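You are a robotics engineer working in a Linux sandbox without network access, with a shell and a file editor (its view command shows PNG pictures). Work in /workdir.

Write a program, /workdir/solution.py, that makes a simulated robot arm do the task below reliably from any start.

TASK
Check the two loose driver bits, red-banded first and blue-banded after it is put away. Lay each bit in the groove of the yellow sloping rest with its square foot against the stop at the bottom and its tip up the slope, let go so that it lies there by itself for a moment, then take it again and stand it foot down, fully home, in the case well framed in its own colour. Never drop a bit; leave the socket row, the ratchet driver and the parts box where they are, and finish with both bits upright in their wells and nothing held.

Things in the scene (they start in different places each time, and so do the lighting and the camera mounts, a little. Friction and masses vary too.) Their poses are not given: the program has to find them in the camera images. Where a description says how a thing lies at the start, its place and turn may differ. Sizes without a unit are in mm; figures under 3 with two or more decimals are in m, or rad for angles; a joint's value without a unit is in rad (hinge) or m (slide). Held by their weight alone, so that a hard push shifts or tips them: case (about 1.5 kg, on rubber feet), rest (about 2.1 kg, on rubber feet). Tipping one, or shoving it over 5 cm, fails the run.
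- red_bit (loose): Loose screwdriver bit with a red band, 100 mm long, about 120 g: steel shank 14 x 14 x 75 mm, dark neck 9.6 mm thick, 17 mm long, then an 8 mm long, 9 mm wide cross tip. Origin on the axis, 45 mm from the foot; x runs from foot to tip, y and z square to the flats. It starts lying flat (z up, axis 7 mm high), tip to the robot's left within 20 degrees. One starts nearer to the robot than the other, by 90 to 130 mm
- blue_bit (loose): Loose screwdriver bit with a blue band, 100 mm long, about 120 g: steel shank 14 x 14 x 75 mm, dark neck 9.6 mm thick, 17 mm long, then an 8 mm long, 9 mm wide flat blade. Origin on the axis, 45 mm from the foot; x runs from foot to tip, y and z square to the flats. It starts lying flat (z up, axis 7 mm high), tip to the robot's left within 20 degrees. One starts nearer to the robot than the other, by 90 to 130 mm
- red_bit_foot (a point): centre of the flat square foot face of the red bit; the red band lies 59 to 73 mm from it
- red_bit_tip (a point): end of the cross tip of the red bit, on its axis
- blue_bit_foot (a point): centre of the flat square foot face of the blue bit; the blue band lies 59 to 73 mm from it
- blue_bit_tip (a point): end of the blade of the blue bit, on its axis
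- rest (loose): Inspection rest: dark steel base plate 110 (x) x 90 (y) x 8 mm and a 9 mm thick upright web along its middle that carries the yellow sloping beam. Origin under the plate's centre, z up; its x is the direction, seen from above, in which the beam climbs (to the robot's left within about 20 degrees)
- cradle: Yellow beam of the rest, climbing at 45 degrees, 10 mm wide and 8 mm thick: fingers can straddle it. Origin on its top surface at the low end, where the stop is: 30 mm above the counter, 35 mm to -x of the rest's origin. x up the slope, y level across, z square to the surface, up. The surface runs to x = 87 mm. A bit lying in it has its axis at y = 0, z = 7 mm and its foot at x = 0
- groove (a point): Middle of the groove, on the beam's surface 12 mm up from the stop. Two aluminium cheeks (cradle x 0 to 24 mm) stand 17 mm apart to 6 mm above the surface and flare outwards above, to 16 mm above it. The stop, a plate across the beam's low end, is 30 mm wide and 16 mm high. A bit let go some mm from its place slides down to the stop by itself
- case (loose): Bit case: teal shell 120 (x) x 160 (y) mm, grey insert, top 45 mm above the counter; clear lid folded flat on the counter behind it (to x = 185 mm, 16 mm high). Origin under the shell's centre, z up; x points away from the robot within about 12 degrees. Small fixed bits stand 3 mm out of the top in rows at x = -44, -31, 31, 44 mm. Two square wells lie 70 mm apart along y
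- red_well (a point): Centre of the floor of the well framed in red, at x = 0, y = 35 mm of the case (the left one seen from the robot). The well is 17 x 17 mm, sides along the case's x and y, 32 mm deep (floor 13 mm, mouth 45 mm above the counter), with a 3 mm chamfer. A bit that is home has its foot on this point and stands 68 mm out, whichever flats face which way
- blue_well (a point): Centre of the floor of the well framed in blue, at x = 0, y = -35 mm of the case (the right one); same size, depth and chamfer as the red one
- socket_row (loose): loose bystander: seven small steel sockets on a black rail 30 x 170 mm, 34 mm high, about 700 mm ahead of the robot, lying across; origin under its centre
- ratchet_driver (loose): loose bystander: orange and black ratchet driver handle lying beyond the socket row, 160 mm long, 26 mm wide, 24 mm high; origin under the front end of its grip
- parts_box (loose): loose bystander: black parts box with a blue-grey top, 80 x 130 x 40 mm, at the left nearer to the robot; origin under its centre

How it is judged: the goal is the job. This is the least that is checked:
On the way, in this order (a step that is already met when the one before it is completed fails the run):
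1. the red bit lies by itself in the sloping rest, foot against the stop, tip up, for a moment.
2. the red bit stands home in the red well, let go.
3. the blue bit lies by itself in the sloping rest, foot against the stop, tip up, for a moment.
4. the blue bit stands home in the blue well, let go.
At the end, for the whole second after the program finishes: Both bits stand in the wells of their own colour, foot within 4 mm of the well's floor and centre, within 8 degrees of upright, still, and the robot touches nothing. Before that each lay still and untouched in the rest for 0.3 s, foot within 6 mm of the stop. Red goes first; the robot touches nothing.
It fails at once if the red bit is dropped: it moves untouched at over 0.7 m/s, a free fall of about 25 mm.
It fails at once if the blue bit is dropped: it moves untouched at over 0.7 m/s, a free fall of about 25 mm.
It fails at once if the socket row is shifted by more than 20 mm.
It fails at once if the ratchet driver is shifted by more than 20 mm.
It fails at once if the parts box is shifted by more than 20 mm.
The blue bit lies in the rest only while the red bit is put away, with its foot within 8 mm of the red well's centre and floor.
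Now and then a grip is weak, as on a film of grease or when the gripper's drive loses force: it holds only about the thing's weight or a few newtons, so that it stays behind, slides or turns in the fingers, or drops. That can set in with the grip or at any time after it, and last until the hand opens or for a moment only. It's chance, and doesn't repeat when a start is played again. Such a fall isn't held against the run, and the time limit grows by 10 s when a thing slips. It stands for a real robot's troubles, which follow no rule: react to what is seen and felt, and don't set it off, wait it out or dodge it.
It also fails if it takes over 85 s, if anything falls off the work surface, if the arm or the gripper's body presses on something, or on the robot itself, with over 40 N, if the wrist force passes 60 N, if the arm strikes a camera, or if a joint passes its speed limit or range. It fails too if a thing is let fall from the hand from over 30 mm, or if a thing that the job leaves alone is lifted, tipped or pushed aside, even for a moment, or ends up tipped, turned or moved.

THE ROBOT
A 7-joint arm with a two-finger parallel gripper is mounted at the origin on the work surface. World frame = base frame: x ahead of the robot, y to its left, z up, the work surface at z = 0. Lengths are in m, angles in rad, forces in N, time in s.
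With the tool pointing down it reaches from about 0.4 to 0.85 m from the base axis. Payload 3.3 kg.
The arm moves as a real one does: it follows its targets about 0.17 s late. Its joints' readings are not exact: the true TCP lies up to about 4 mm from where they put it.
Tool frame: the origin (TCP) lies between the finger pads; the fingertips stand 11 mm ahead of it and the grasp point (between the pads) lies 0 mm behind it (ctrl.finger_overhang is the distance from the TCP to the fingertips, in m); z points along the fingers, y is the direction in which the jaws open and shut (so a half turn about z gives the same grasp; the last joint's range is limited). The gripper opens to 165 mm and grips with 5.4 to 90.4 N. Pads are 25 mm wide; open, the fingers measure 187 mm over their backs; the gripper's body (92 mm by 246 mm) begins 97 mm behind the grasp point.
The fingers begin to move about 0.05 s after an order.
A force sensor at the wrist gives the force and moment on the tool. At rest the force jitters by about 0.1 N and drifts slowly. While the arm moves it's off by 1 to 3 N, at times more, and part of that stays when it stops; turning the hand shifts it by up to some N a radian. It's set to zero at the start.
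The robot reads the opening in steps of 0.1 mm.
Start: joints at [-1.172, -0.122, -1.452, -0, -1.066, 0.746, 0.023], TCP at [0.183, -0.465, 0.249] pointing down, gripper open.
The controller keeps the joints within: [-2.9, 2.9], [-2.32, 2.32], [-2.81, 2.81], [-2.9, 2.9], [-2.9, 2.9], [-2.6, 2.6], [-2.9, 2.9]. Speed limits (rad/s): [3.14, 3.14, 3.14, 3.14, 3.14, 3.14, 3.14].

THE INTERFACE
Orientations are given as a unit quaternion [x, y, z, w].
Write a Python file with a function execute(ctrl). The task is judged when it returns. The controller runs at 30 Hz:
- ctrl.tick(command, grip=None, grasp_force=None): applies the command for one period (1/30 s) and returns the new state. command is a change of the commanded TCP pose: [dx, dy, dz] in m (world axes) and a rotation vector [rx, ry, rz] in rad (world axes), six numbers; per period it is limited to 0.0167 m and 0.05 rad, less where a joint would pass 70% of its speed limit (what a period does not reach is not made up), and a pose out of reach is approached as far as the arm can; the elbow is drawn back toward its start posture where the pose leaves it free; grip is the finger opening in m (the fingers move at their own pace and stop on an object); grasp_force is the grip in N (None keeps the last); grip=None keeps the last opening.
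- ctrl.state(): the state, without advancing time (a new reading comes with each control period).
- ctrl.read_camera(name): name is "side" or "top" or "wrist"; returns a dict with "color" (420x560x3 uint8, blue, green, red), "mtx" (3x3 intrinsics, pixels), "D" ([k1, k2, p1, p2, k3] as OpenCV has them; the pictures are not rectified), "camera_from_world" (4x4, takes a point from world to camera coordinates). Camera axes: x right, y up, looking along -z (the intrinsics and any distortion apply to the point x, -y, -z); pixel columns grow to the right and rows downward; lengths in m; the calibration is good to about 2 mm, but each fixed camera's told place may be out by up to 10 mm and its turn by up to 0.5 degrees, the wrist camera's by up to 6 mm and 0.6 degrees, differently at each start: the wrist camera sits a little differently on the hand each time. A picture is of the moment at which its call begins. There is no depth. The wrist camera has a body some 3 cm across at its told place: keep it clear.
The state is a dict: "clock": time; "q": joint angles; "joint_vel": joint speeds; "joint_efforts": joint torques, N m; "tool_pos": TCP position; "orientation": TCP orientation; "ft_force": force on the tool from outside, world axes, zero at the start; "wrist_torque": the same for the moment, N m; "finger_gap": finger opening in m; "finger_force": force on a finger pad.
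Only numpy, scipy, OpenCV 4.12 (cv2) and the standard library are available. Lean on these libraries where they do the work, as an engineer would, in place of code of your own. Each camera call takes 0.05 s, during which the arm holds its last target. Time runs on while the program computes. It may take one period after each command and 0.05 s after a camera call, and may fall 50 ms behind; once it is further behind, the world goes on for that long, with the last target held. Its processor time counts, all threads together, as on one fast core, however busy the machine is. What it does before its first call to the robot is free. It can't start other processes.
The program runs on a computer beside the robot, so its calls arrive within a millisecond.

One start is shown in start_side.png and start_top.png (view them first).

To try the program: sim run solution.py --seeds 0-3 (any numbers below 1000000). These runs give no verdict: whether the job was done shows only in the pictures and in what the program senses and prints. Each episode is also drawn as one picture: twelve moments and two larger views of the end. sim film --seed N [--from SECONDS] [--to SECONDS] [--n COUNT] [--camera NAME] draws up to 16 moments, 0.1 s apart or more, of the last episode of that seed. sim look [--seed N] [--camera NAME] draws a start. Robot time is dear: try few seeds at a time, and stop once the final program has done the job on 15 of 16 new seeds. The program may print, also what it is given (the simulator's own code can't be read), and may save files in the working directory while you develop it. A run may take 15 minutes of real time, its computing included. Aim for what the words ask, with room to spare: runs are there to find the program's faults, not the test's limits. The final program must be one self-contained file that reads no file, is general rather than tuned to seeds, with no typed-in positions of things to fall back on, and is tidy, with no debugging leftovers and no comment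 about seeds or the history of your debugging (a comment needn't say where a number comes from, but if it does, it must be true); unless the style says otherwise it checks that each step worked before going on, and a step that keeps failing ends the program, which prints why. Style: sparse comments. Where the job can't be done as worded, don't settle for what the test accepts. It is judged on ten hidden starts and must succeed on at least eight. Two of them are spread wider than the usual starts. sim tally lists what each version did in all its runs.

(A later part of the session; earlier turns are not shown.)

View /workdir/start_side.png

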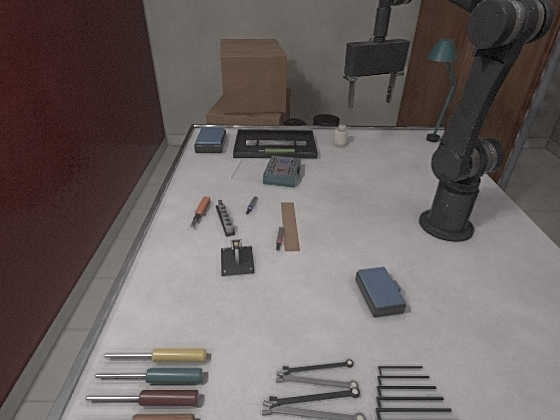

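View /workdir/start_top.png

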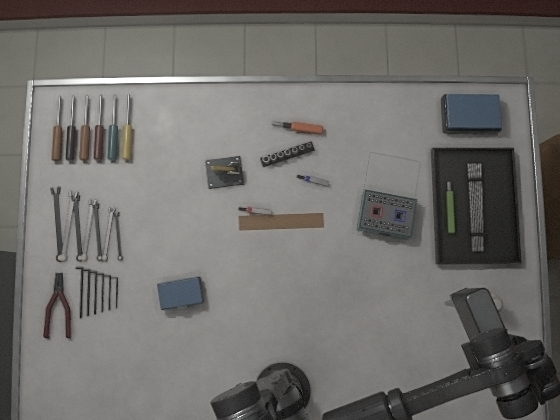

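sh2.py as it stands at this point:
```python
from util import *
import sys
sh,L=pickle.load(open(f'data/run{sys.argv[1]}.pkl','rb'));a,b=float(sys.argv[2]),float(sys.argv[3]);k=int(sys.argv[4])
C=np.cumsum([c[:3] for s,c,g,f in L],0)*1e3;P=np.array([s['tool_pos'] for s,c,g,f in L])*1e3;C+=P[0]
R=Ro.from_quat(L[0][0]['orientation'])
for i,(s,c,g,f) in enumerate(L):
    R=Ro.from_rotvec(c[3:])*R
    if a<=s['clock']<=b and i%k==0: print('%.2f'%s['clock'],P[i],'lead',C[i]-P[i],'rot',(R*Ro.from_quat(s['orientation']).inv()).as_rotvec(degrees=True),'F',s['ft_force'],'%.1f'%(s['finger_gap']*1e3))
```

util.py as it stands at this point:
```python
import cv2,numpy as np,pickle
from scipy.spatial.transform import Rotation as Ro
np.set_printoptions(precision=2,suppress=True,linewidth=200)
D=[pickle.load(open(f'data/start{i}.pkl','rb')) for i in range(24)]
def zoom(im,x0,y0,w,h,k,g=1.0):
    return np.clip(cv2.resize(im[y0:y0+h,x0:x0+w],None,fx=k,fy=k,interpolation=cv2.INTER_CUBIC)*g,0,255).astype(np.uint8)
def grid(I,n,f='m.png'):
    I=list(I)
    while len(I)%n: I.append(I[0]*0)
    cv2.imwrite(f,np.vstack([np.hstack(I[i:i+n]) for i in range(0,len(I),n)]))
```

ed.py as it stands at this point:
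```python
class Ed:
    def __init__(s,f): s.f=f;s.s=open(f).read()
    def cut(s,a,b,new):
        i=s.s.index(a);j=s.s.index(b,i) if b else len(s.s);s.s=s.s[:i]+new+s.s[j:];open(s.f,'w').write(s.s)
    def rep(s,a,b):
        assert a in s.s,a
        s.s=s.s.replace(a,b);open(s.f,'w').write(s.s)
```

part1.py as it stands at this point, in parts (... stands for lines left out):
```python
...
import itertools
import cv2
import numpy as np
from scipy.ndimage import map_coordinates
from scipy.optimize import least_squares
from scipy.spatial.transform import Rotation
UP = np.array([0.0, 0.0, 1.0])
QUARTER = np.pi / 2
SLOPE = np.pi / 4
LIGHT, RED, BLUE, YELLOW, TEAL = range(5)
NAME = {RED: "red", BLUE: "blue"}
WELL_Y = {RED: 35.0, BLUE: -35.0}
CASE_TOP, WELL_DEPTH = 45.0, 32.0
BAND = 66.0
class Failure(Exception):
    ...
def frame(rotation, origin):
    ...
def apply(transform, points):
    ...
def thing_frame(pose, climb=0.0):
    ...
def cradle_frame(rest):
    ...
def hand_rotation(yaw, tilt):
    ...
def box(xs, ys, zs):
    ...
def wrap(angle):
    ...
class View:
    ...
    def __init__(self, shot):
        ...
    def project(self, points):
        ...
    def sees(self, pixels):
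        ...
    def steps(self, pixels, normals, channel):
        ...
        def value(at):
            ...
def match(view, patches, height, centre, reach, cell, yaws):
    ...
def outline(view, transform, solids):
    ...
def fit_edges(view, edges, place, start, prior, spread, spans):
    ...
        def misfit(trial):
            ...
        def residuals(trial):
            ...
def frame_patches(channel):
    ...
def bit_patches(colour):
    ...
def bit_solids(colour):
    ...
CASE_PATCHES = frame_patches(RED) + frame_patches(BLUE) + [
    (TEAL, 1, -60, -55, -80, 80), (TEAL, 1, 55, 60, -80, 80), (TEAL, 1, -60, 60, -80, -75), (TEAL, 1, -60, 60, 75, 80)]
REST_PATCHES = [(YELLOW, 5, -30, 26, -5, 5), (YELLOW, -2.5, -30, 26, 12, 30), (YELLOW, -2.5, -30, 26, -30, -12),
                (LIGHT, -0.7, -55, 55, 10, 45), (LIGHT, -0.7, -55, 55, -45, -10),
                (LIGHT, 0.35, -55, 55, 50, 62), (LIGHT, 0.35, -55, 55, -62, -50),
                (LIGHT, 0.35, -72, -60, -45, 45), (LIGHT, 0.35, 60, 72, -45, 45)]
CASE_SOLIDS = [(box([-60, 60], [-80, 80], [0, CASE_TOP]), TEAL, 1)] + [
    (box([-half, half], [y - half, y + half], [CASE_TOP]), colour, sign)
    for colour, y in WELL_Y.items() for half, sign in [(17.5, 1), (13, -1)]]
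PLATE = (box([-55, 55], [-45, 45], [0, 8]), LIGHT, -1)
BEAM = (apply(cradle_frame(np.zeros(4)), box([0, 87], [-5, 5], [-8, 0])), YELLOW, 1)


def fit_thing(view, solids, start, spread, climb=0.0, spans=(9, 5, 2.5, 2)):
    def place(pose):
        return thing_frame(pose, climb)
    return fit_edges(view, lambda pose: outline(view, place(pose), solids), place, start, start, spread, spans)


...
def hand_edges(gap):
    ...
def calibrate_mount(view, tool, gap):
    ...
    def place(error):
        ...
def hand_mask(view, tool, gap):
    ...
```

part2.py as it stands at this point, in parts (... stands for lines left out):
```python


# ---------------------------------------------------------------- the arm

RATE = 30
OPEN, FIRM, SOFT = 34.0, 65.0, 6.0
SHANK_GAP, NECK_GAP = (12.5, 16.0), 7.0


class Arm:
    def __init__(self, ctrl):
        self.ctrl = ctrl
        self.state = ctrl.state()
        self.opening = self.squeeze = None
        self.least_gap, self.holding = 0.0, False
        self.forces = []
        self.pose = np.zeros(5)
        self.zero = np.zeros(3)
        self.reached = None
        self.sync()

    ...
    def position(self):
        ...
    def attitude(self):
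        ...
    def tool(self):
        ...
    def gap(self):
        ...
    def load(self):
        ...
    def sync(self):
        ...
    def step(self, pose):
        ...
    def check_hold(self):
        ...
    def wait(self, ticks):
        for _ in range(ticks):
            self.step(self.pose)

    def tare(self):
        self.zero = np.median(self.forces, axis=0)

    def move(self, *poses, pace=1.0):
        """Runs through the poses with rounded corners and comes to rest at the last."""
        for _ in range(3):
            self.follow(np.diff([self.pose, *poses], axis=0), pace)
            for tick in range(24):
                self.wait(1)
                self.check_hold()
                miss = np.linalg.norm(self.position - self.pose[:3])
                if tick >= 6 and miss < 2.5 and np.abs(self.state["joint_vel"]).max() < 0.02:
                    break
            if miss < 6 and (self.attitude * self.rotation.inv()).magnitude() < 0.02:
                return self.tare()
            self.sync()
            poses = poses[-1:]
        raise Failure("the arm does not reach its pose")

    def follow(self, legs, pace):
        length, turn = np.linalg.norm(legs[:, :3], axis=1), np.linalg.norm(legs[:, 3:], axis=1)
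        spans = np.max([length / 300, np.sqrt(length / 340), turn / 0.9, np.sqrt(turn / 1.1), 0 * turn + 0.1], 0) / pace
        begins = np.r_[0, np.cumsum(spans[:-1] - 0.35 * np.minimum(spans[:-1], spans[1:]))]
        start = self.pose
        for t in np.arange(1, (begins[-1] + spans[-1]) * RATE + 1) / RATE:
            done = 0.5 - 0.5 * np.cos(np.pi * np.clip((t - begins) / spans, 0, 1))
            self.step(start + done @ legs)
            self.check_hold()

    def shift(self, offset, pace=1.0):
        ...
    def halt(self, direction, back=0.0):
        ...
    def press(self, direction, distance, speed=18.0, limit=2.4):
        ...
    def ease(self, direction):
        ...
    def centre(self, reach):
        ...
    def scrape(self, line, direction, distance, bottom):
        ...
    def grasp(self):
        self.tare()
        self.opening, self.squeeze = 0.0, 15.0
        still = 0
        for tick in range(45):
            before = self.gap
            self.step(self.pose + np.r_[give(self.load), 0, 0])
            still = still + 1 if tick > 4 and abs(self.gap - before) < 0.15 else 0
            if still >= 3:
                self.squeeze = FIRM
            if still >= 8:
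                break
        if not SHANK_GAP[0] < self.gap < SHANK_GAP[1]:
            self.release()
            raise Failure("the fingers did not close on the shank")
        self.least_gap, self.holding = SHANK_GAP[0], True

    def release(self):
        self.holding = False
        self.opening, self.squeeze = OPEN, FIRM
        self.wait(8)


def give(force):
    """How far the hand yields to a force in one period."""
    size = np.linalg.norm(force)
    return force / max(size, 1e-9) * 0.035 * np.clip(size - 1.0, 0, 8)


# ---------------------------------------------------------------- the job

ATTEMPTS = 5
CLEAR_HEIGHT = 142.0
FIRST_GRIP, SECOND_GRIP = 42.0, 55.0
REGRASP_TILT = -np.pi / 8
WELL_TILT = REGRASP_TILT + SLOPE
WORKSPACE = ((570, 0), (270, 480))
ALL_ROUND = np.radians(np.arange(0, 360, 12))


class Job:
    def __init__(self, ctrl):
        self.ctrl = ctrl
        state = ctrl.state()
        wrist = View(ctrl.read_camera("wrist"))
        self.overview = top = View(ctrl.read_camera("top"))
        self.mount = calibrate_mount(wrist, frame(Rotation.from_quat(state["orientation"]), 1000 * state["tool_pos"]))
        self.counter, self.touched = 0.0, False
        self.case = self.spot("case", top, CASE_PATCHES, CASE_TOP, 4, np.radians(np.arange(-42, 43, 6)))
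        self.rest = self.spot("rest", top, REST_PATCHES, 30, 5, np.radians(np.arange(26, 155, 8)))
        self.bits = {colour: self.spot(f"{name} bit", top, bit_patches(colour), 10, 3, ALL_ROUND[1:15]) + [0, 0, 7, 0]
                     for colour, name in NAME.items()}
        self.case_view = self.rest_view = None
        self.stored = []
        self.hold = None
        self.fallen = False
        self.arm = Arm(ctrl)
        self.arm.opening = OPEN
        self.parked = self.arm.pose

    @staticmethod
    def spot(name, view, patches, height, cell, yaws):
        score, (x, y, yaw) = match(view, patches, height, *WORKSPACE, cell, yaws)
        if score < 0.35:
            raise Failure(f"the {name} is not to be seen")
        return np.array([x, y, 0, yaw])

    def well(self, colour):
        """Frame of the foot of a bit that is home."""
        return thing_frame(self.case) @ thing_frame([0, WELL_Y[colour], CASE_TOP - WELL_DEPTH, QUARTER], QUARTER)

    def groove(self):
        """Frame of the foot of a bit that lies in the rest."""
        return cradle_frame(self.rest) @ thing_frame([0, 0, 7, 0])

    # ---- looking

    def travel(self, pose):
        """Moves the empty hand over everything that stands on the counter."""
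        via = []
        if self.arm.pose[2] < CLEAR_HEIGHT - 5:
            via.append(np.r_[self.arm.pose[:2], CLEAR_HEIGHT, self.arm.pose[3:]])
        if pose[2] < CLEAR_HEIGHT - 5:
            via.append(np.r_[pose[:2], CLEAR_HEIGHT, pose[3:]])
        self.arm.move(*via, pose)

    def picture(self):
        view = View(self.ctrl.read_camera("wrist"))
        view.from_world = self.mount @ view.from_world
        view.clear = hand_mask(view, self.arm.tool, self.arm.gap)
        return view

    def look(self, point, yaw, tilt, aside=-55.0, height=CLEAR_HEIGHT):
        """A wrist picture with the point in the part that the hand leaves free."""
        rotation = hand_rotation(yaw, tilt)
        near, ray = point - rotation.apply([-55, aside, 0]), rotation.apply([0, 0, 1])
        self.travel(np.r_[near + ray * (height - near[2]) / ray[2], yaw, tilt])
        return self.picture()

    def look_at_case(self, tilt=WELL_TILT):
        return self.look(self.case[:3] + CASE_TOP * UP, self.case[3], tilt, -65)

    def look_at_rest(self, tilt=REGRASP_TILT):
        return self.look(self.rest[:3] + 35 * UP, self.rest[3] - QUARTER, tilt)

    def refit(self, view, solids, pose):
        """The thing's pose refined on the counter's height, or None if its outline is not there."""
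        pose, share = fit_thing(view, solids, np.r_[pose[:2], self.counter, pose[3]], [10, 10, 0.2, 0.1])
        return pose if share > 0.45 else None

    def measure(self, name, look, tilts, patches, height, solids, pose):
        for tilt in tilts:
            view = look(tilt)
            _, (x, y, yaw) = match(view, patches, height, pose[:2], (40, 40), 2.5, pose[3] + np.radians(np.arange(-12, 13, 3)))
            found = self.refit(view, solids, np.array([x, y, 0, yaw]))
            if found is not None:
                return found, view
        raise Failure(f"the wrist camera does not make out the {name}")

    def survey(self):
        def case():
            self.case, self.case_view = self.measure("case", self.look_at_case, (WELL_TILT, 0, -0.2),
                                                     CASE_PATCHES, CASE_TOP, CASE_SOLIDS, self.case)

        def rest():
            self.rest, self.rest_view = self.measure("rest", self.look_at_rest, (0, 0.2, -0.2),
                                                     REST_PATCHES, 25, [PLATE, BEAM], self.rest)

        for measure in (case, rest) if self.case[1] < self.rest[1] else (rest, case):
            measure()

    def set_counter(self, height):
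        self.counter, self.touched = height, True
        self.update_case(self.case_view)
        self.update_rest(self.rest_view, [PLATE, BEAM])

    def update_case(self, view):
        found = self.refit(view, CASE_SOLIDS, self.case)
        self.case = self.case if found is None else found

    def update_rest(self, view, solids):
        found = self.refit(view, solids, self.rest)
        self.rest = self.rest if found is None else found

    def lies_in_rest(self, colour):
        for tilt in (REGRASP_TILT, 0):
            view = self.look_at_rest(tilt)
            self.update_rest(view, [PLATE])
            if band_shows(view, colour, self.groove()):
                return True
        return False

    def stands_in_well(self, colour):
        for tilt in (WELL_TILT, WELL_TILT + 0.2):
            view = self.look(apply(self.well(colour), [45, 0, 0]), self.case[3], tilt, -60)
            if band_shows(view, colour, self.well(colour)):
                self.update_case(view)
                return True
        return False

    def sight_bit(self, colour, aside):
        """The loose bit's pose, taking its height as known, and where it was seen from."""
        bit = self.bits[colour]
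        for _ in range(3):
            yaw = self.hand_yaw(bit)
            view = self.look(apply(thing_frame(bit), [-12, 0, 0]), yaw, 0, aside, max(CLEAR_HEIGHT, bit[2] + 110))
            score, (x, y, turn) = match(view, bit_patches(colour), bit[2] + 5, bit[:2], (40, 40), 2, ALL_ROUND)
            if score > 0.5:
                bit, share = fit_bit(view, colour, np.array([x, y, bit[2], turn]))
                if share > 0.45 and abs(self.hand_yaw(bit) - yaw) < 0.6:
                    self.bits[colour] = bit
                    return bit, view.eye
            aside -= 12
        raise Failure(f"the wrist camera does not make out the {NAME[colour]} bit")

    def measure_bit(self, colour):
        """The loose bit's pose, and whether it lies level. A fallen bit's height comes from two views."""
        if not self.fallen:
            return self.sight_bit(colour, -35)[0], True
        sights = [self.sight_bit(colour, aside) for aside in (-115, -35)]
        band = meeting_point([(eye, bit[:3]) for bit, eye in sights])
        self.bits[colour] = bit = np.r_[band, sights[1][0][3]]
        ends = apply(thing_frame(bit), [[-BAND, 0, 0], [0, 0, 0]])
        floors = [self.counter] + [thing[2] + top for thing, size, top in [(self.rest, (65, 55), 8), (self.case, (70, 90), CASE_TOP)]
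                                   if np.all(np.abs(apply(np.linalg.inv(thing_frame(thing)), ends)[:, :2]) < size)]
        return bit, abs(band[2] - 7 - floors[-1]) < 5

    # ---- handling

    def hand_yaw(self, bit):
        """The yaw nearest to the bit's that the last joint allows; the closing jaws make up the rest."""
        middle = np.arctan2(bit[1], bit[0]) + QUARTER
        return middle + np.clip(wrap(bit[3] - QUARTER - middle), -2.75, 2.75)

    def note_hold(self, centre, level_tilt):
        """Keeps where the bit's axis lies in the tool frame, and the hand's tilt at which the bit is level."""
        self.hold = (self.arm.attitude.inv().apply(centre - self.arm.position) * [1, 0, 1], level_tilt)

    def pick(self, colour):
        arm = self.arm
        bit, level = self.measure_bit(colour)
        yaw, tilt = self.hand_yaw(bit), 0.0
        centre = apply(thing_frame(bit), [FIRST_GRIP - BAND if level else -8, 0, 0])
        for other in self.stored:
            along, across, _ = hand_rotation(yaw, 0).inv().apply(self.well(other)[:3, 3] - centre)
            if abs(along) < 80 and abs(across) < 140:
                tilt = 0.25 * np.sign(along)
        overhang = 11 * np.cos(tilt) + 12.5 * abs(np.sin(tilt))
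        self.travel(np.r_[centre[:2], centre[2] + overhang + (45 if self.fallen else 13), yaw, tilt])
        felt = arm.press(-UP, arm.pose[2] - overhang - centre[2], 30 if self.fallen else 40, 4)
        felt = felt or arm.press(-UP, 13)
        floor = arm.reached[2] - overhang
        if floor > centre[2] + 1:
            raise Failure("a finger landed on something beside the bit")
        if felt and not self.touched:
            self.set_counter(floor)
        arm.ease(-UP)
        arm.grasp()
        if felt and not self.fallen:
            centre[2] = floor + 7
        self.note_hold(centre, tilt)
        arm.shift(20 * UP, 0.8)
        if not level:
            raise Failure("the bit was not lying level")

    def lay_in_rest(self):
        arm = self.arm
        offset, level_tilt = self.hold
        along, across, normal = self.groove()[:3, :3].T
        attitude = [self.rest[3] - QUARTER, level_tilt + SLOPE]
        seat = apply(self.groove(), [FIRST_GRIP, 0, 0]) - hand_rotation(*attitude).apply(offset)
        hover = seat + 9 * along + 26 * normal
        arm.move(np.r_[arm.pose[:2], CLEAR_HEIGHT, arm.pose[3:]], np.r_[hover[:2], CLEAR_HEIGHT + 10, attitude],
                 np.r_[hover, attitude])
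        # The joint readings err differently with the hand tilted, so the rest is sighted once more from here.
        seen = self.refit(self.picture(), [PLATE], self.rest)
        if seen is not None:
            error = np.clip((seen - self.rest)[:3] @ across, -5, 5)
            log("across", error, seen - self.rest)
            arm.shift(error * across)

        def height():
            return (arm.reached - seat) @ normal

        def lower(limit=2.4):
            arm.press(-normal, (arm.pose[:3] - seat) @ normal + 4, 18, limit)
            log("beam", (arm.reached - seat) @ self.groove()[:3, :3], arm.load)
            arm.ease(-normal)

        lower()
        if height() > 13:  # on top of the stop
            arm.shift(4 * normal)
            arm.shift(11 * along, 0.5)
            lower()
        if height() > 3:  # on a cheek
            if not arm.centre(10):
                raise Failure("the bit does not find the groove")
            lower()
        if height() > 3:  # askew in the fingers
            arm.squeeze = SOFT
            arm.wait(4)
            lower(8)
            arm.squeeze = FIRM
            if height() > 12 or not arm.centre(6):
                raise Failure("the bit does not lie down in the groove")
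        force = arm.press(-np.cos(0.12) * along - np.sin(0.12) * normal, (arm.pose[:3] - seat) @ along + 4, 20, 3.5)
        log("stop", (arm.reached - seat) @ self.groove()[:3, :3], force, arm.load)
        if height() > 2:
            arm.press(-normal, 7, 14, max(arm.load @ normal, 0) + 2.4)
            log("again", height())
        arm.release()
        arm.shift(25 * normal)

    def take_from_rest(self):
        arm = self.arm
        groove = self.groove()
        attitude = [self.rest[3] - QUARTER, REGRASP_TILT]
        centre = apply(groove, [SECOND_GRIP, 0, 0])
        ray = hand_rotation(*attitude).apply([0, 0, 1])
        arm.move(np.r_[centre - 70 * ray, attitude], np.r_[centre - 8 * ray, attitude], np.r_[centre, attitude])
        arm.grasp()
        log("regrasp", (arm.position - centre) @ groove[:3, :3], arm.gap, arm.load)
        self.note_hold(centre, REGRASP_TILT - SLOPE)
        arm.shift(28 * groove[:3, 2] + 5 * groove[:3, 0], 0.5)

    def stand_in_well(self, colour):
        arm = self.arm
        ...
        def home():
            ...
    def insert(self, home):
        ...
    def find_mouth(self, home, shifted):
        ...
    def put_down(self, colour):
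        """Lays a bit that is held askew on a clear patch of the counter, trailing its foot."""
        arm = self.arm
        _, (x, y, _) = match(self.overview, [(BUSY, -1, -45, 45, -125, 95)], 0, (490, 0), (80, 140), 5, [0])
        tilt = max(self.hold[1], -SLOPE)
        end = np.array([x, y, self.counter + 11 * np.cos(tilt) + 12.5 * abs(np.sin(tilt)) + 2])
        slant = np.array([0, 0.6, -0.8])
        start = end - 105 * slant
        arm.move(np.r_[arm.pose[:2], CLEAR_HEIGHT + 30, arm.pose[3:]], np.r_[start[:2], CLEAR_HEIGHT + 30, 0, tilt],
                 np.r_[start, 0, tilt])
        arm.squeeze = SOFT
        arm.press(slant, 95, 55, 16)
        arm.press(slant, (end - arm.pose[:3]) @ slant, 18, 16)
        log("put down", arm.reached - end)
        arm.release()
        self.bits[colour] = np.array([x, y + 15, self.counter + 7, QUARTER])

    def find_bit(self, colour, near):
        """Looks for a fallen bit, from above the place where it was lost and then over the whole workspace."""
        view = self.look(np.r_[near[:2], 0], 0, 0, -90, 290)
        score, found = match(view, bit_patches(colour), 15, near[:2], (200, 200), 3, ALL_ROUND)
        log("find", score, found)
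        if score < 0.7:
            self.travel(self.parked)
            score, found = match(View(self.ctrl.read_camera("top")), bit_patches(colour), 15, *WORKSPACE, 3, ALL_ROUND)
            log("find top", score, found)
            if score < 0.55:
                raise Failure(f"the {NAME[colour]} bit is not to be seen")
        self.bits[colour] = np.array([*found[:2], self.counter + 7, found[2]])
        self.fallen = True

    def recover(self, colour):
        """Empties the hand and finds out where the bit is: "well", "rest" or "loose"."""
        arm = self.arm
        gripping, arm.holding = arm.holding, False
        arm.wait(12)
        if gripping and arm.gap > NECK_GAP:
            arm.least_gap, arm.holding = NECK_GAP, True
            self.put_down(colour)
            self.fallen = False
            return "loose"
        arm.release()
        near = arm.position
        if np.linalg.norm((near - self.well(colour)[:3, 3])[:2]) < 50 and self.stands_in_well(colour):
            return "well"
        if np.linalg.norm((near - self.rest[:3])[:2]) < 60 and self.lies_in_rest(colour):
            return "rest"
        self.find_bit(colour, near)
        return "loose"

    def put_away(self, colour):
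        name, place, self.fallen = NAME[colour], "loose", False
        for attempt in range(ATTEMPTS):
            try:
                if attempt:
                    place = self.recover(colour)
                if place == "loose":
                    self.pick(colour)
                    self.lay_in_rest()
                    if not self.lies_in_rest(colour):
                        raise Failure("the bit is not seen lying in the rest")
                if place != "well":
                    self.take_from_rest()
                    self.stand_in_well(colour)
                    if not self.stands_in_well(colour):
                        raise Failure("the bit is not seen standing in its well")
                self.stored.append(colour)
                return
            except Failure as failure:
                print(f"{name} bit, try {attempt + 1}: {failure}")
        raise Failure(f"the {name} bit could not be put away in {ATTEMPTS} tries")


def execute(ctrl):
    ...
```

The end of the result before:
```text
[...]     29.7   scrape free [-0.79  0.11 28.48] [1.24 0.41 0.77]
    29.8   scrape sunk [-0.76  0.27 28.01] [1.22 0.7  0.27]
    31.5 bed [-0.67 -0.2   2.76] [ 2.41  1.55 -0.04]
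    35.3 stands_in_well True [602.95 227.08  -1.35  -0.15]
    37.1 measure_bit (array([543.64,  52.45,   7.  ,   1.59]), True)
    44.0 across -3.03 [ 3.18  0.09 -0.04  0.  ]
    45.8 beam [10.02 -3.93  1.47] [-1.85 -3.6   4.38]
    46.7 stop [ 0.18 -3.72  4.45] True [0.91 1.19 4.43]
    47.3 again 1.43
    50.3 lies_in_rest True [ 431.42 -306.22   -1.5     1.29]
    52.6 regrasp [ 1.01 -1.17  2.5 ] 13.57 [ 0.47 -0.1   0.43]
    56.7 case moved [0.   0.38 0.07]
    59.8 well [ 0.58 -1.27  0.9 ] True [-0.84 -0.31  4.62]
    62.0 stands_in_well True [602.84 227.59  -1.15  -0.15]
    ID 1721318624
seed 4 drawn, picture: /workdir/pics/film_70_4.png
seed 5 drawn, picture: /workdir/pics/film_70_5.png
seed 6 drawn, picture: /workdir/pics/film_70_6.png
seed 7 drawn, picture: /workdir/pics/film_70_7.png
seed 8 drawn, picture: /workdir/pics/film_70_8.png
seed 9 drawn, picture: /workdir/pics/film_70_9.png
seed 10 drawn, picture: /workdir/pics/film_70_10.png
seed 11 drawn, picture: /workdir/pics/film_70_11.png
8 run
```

```bash
cd /workdir; python3 sh2.py 11 0 1.2 2 | head -8; python3 -c "
from util import *
for k in range(4,12):
  sh,L=pickle.load(open(f'data/run{k}.pkl','rb'));print(L[0][0]['clock'],L[0][0]['tool_pos']*1e3,sh[0][2]['tool_pos']*1e3,L[0][0]['q'].round(4).tolist())
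"
cat > t4.py <<'E'
from util import *
exec(open('solution.py').read())
import sys
def views(k):
    sh,L=pickle.load(open(f'data/run{k}.pkl','rb'));s=sh[0][2];tool=lambda s:frame(Ro.from_quat(s['orientation']),s['tool_pos']*1e3)
    m=calibrate_mount(View(sh[0][1]),tool(s));out=[]
    for n,x,s in sh[2:]:
        v=View(x)
        if n=='wrist': v.from_world=m@v.from_world;v.clear=hand_mask(v,tool(s),s['finger_gap']*1e3)
        v.raw=x['color'];v.t=s['clock'];v.tilt=np.arctan2(*(Ro.from_quat(s['orientation']).as_matrix()[2,[0,2]]*[1,-1]));v.gap=s['finger_gap']*1e3;out.append(v)
    return out
def ov(v,T,solids,box=(250,40,160,200),k=3):
    im=zoom(v.raw,*box,k,1.2);P,n,c=outline(v,T,solids)
    for u in v.project(apply(T,P)): cv2.circle(im,tuple(np.round((u+.5-box[:2])*k-.5).astype(int)),1,(0,255,0),-1)
    return im
R={4:[643.78,-168.8,-1.43,1.32],5:[436.91,218.94,-1.37,1.44],6:[484.08,-187.02,-1.45,1.49],7:[518.07,373.97,-1.48,1.4],8:[516.65,-180.83,-1.51,1.74],9:[452,227.84,-1.38,1.73],10:[618.22,-170.41,-1.42,1.36],11:[432.98,-305.63,-1.47,1.28]}
if __name__=='__main__':
  I=[]
  for k in R:
    for v in [v for v in views(k) if v.tilt<-.3][:1]:
        p,sh=fit_thing(v,[PLATE],np.array(R[k]),[10,10,.2,.1]);print(k,p-R[k],sh)
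        G=cradle_frame(np.zeros(4));I.append(ov(v,thing_frame(p),[PLATE,(apply(G,box([59,73],[-7.2,7.2],[14.2])),RED,1),(apply(G,box([0,57],[-7,7],[14])),RED,1)]))
  grid(I,4)
E
python3 t4.py
```

View /workdir/m.png

```text
0.32 [ 182.96 -463.81  246.92] lead [ 0.53  0.33 -0.18] rot [ 0.   -0.01 -0.06] F [0.13 0.09 0.01] 165.3
0.38 [ 183.01 -463.78  246.93] lead [ 4.7   2.91 -1.61] rot [-0.   -0.01 -0.58] F [ 0.06 -0.03 -0.04] 159.5
0.45 [ 183.5  -463.61  246.9 ] lead [12.56  7.9  -4.41] rot [ 0.03 -0.06 -1.31] F [-1.83 -1.25  0.2 ] 144.8
0.52 [ 187.81 -461.95  246.17] lead [20.49 13.79 -7.83] rot [ 0.15 -0.02 -2.27] F [-2.05 -1.    0.05] 127.9
0.58 [ 195.5  -458.27  244.08] lead [ 28.59  19.86 -11.07] rot [ 0.27  0.02 -3.29] F [-1.29 -0.49  0.5 ] 110.4
0.65 [ 206.39 -451.8   240.57] lead [ 36.59  25.07 -13.96] rot [ 0.27  0.01 -4.26] F [-1.02  0.12 -0.07] 92.8
0.72 [ 220.72 -443.08  235.8 ] lead [ 43.77  29.63 -16.47] rot [ 0.25 -0.01 -5.14] F [-1.   -0.69 -0.33] 75.2
0.78 [ 238.04 -432.12  229.9 ] lead [ 49.97  33.19 -18.53] rot [ 0.19 -0.05 -5.9 ] F [ 0.2  -1.53 -0.15] 57.5
0.3 [ 182.96 -463.8   246.93] [ 182.82 -463.86  246.93] [-1.1718, -0.1201, -1.4545, 0.0, -1.0671, 0.746, 0.0232]
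0.3 [ 182.96 -463.8   246.93] [ 182.82 -463.86  246.93] [-1.1718, -0.1201, -1.4545, 0.0, -1.0671, 0.746, 0.0232]
0.3167 [ 182.96 -463.8   246.93] [ 182.81 -463.86  246.93] [-1.1718, -0.1201, -1.4545, 0.0, -1.0671, 0.746, 0.0232]
0.3167 [ 182.95 -463.8   246.92] [ 182.82 -463.86  246.93] [-1.1718, -0.1201, -1.4545, 0.0, -1.0671, 0.746, 0.0232]
0.2917 [ 182.96 -463.8   246.93] [ 182.82 -463.85  246.92] [-1.1718, -0.1201, -1.4545, 0.0, -1.0671, 0.746, 0.0232]
0.2667 [ 182.94 -463.8   246.92] [ 182.83 -463.85  246.93] [-1.1718, -0.1201, -1.4545, 0.0, -1.0671, 0.746, 0.0232]
0.3333 [ 182.96 -463.8   246.93] [ 182.82 -463.86  246.92] [-1.1718, -0.1201, -1.4545, 0.0, -1.0671, 0.746, 0.0232]
0.3167 [ 182.96 -463.81  246.92] [ 182.82 -463.86  246.92] [-1.1718, -0.1201, -1.4545, 0.0, -1.0671, 0.746, 0.0232]
4 [-0.59 -0.51 -0.04 -0.  ] 0.8625
5 [-0.15 -0.84 -0.03 -0.  ] 0.875
6 [-1.19 -1.04 -0.06 -0.  ] 0.8
7 [ 0.11 -0.45 -0.02  0.  ] 0.875
8 [-1.14 -1.02 -0.07  0.  ] 0.7625
9 [-0.06 -0.92 -0.03  0.  ] 0.8875
10 [-0.95 -0.82 -0.03 -0.  ] 0.8625
11 [-0.75  2.1   0.05  0.  ] 0.7625
```

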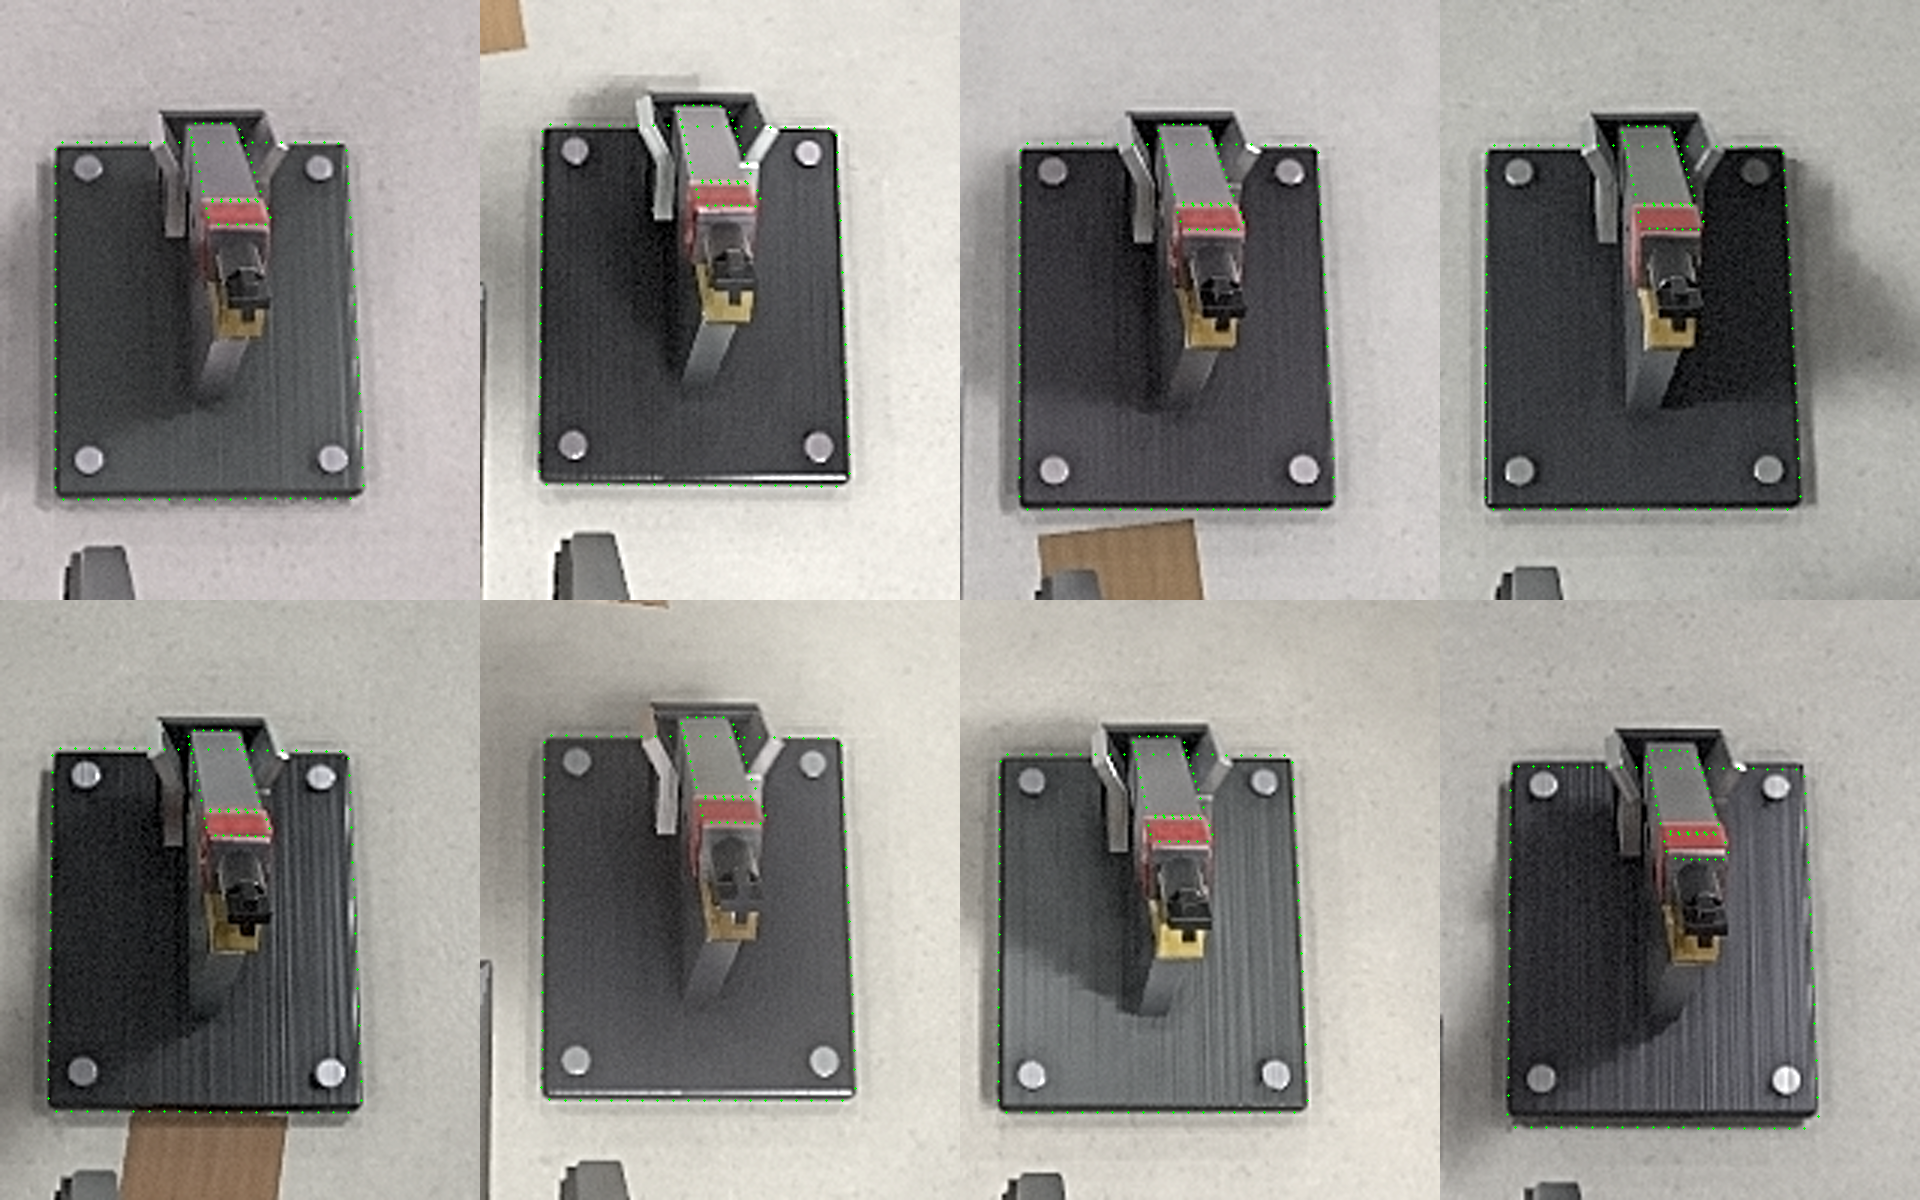

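```bash
cd /workdir; python3 - <<'E'
from ed import *
e=Ed('part1.py')
e.rep('''def fit_thing(''','''def laden_rest_solids(colour):
    cradle = cradle_frame(np.zeros(4))
    return [PLATE, (apply(cradle, box([BAND - 7, BAND + 7], [-7.2, 7.2], [14.2])), colour, 1),
            (apply(cradle, box([0, BAND - 7], [-7, 7], [14])), STEEL, 1)]


def fit_thing(''')
e=Ed('part2.py')
e.rep("SHANK_GAP, NECK_GAP = (12.5, 16.0), 7.0","NECK_GAP, SHANK_GAP, SQUARE_GAP, DIAGONAL_GAP = 7.0, 12.5, 14.6, 21.0")
e.rep("SHANK_GAP[0] < self.gap < SHANK_GAP[1]","SHANK_GAP < self.gap < DIAGONAL_GAP");e.rep("SHANK_GAP[0]","SHANK_GAP")
e.rep("        self.reached = None\n","        self.reached = None\n        self.has_moved = False\n")
e.cut("    def move(self","    def follow",'''    def approach(self, *poses):
        """Runs through the poses with rounded corners and comes to rest; whether it got to the last."""
        self.follow(np.diff([self.pose, *poses], axis=0))
        for tick in range(24):
            self.wait(1)
            self.check_hold()
            miss = np.linalg.norm(self.position - self.pose[:3])
            if self.has_moved and tick >= 6 and miss < 2 and np.abs(self.state["joint_vel"]).max() < 0.02:
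                break
        arrived = miss < 6 and (self.attitude * self.rotation.inv()).magnitude() < 0.02
        if not (arrived and self.has_moved):  # the controller's first target is not quite the first reading
            self.sync()
        self.has_moved = True
        self.tare()
        return arrived

    def move(self, *poses):
        if not (self.approach(*poses) or self.approach(poses[-1])):
            raise Failure("the arm does not reach its pose")

''')
e.rep("def follow(self, legs, pace):","def follow(self, legs, pace=1.0):")
e.cut("    def travel(self","    def picture",'''    def route(self, pose):
        """Poses that take the empty hand over everything that stands on the counter."""
        ends = [np.r_[end[:2], CLEAR_HEIGHT, end[3:]] for end in (self.arm.pose, pose) if end[2] < CLEAR_HEIGHT - 5]
        return [*ends, pose]

''')
e.rep("self.travel(np.r_[near + ray * (height - near[2]) / ray[2], yaw, tilt])","self.arm.approach(*self.route(np.r_[near + ray * (height - near[2]) / ray[2], yaw, tilt]))")
e.rep("self.travel(self.parked)","self.arm.approach(*self.route(self.parked))")
e.rep("self.update_rest(view, [PLATE])","self.update_rest(view, laden_rest_solids(colour))")
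e.cut("    def pick(self","    def lay_in_rest",'''    def grip_point(self, bit, level):
        """Distance from the foot at which the fingers have room beside the rest's web and the case."""
        def has_room(grip):
            fingers = apply(thing_frame(bit), box(grip - BAND + np.array([-14, 0, 14]), [-25, -14, 14, 25], [0]))
            return not (within(self.rest, fingers, (52, 17)).any()
                        or bit[2] < CASE_TOP and within(self.case, fingers, (60, 80)).any())

        grips = np.roll([FIRST_GRIP, 62, 20] if level else [60, FIRST_GRIP, 20], -self.blocked)
        return next(filter(has_room, grips), grips[0]) if self.fallen else FIRST_GRIP

    def pick_tilt(self, centre, yaw):
        """Leans the hand if its body would meet a standing bit, or if the rest would be at the end of the arm's reach."""
        for other in self.stored:
            along, across, _ = hand_rotation(yaw, 0).inv().apply(self.well(other)[:3, 3] - centre)
            if abs(along) < 80 and abs(across) < 140:
                return 0.25 * np.sign(along)
        wrist = apply(self.groove(), [FIRST_GRIP, 0, WRIST_LENGTH])
        return -0.25 if np.linalg.norm(wrist[:2]) > 850 else 0.0

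    def pick(self, colour):
        arm = self.arm
        bit, level = self.measure_bit(colour)
        grip, yaw = self.grip_point(bit, level), self.hand_yaw(bit)
        centre = apply(thing_frame(bit), [grip - BAND, 0, 0])
        tilt = self.pick_tilt(centre, yaw)
        if self.fallen or self.blocked:
            arm.opening = NARROW + 30 * abs(wrap(bit[3] - QUARTER - yaw))
        arm.move(*self.route(np.r_[centre[:2], centre[2] + overhang(tilt) + (45 if self.fallen else 12), yaw, tilt]))
        felt = (arm.press(-UP, arm.pose[2] - overhang(tilt) - centre[2], 30 if self.fallen else 40, 4)
                or arm.press(-UP, 14))
        floor = arm.reached[2] - overhang(tilt)
        if floor > centre[2] + 1:
            self.blocked += 1
            raise Failure("a finger landed on something beside the bit")
        if felt and not self.touched:
            self.set_counter(floor)
        arm.ease(-UP)
        arm.grasp()
        if felt and not self.fallen:
            centre[2] = floor + 7
        self.note_hold(centre, tilt)
        arm.shift(20 * UP, 0.8)
        if not level or grip != FIRST_GRIP or arm.gap > SQUARE_GAP:
            raise Failure("the bit has to be laid down and taken afresh")

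''')
e.rep("OPEN, FIRM, SOFT = 34.0, 65.0, 6.0","OPEN, NARROW = 34.0, 24.0\nFIRM, SOFT = 65.0, 6.0\nWRIST_LENGTH = 364.0")
e.rep("def give(force):",'''def overhang(tilt):
    """How far the fingers' lowest corner is below the TCP."""
    return 11 * np.cos(tilt) + 12.5 * abs(np.sin(tilt))


def give(force):''')
e.rep("self.counter + 11 * np.cos(tilt) + 12.5 * abs(np.sin(tilt)) + 2","self.counter + overhang(tilt) + 2")
e.rep("        self.fallen = False\n        self.arm","        self.fallen, self.blocked = False, 0\n        self.arm")
e.rep('''name, place, self.fallen = NAME[colour], "loose", False''','''name, place = NAME[colour], "loose"
        self.fallen, self.blocked = False, 0''')
e.rep('''            self.fallen = False
            return "loose"''','''            self.fallen, self.blocked = False, 0
            return "loose"''')
e.cut("        floors = [","    # ---- handling",'''        floor = self.counter
        if within(self.rest, ends, (65, 55)).all():
            floor += 8
        if within(self.case, ends, (70, 90)).all():
            floor += CASE_TOP + 1.5
        return bit, abs(band[2] - 7 - floor) < 5

''')
e.rep("5 * groove[:3, 0], 0.5)\n",'''5 * groove[:3, 0], 0.5)
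        if arm.gap > SQUARE_GAP:
            raise Failure("the bit was not lying flat in the groove")
''')
Ed('part1.py').rep("def wrap(",'''def within(thing, points, half_size):
    return np.all(np.abs(apply(np.linalg.inv(thing_frame(thing)), points)[:, :2]) < half_size, axis=1)


def wrap(''')
E
cat part1.py part2.py > solution.py
cat > t5.py <<'E'
from t4 import *
import re
C={4:[543.45,338.55,-1.3,-.13],5:[547.63,-248.66,-1.3,-.18],6:[594.17,299.24,-1.35,-.07],7:[452.16,-300.41,-1.37,.13],8:[442.54,372.07,-1.43,-.05],9:[579.27,-214.4,-1.37,.17],10:[564.49,328.14,-1.35,.14],11:[602.95,227.08,-1.35,-.15]}
def pc(v,c,T):
    face = box(BAND + np.linspace(-6, 6, 9), np.linspace(-5, 5, 5), [7])
    return round(float(np.percentile(map_coordinates(v.channels[c], v.project(apply(T, face)).T[::-1], order=1),28)),2)
I=[]
for k in R:
    V=views(k);a=[v for v in V if v.tilt<-.3];w=[v for v in V[3:] if .3<v.tilt<.5 and v.gap>30]
    for v,c in ((a[0],RED),(a[-1],BLUE)):
        p,sh=fit_thing(v,laden_rest_solids(c),np.array(R[k]),[10,10,.2,.1]);print(k,p-R[k],round(sh,2),pc(v,c,cradle_frame(p)@thing_frame([0,0,7,0])),end=' ')
    for v,c in ((w[0],RED),(w[-1],BLUE)):
        print(pc(v,c,thing_frame(C[k])@thing_frame([0,WELL_Y[c],13,QUARTER],QUARTER)),end=' ');I.append(zoom(v.raw,280,40,130,150,2))
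    print()
grid(I,8)
E
python3 t5.py
```

View /workdir/m.png

```text
4 [-0.28 -0.4  -0.07  0.  ] 0.87 0.31 4 [-0.36 -0.64 -0.08  0.  ] 0.82 0.28 0.37 0.31 
5 [ 0.06 -0.54 -0.07  0.  ] 0.88 0.24 5 [ 0.04 -0.58 -0.06  0.  ] 0.86 0.22 0.25 0.23 
6 [-1.09 -0.76 -0.09  0.  ] 0.89 0.33 6 [-1.08 -0.79 -0.07  0.  ] 0.79 0.28 0.34 0.31 
7 [ 0.43 -0.17 -0.07  0.01] 0.9 0.3 7 [ 0.29 -0.26 -0.05  0.01] 0.9 0.26 0.26 0.22 
8 [-1.27 -0.98 -0.07 -0.  ] 0.8 0.39 8 [-1.33 -1.15 -0.04 -0.  ] 0.75 0.34 0.48 0.42 
9 [ 0.07 -0.79 -0.05  0.01] 0.87 0.23 9 [ 0.05 -0.81 -0.05  0.01] 0.86 0.21 0.2 0.21 
10 [-0.65 -0.44 -0.08 -0.  ] 0.87 0.34 10 [-0.63 -0.57 -0.06 -0.  ] 0.84 0.29 0.26 0.26 
11 [-1.22 -0.02  0.05  0.01] 0.74 0.38 11 [-1.27 -0.5  -0.07  0.01] 0.84 0.32 0.44 0.39
```

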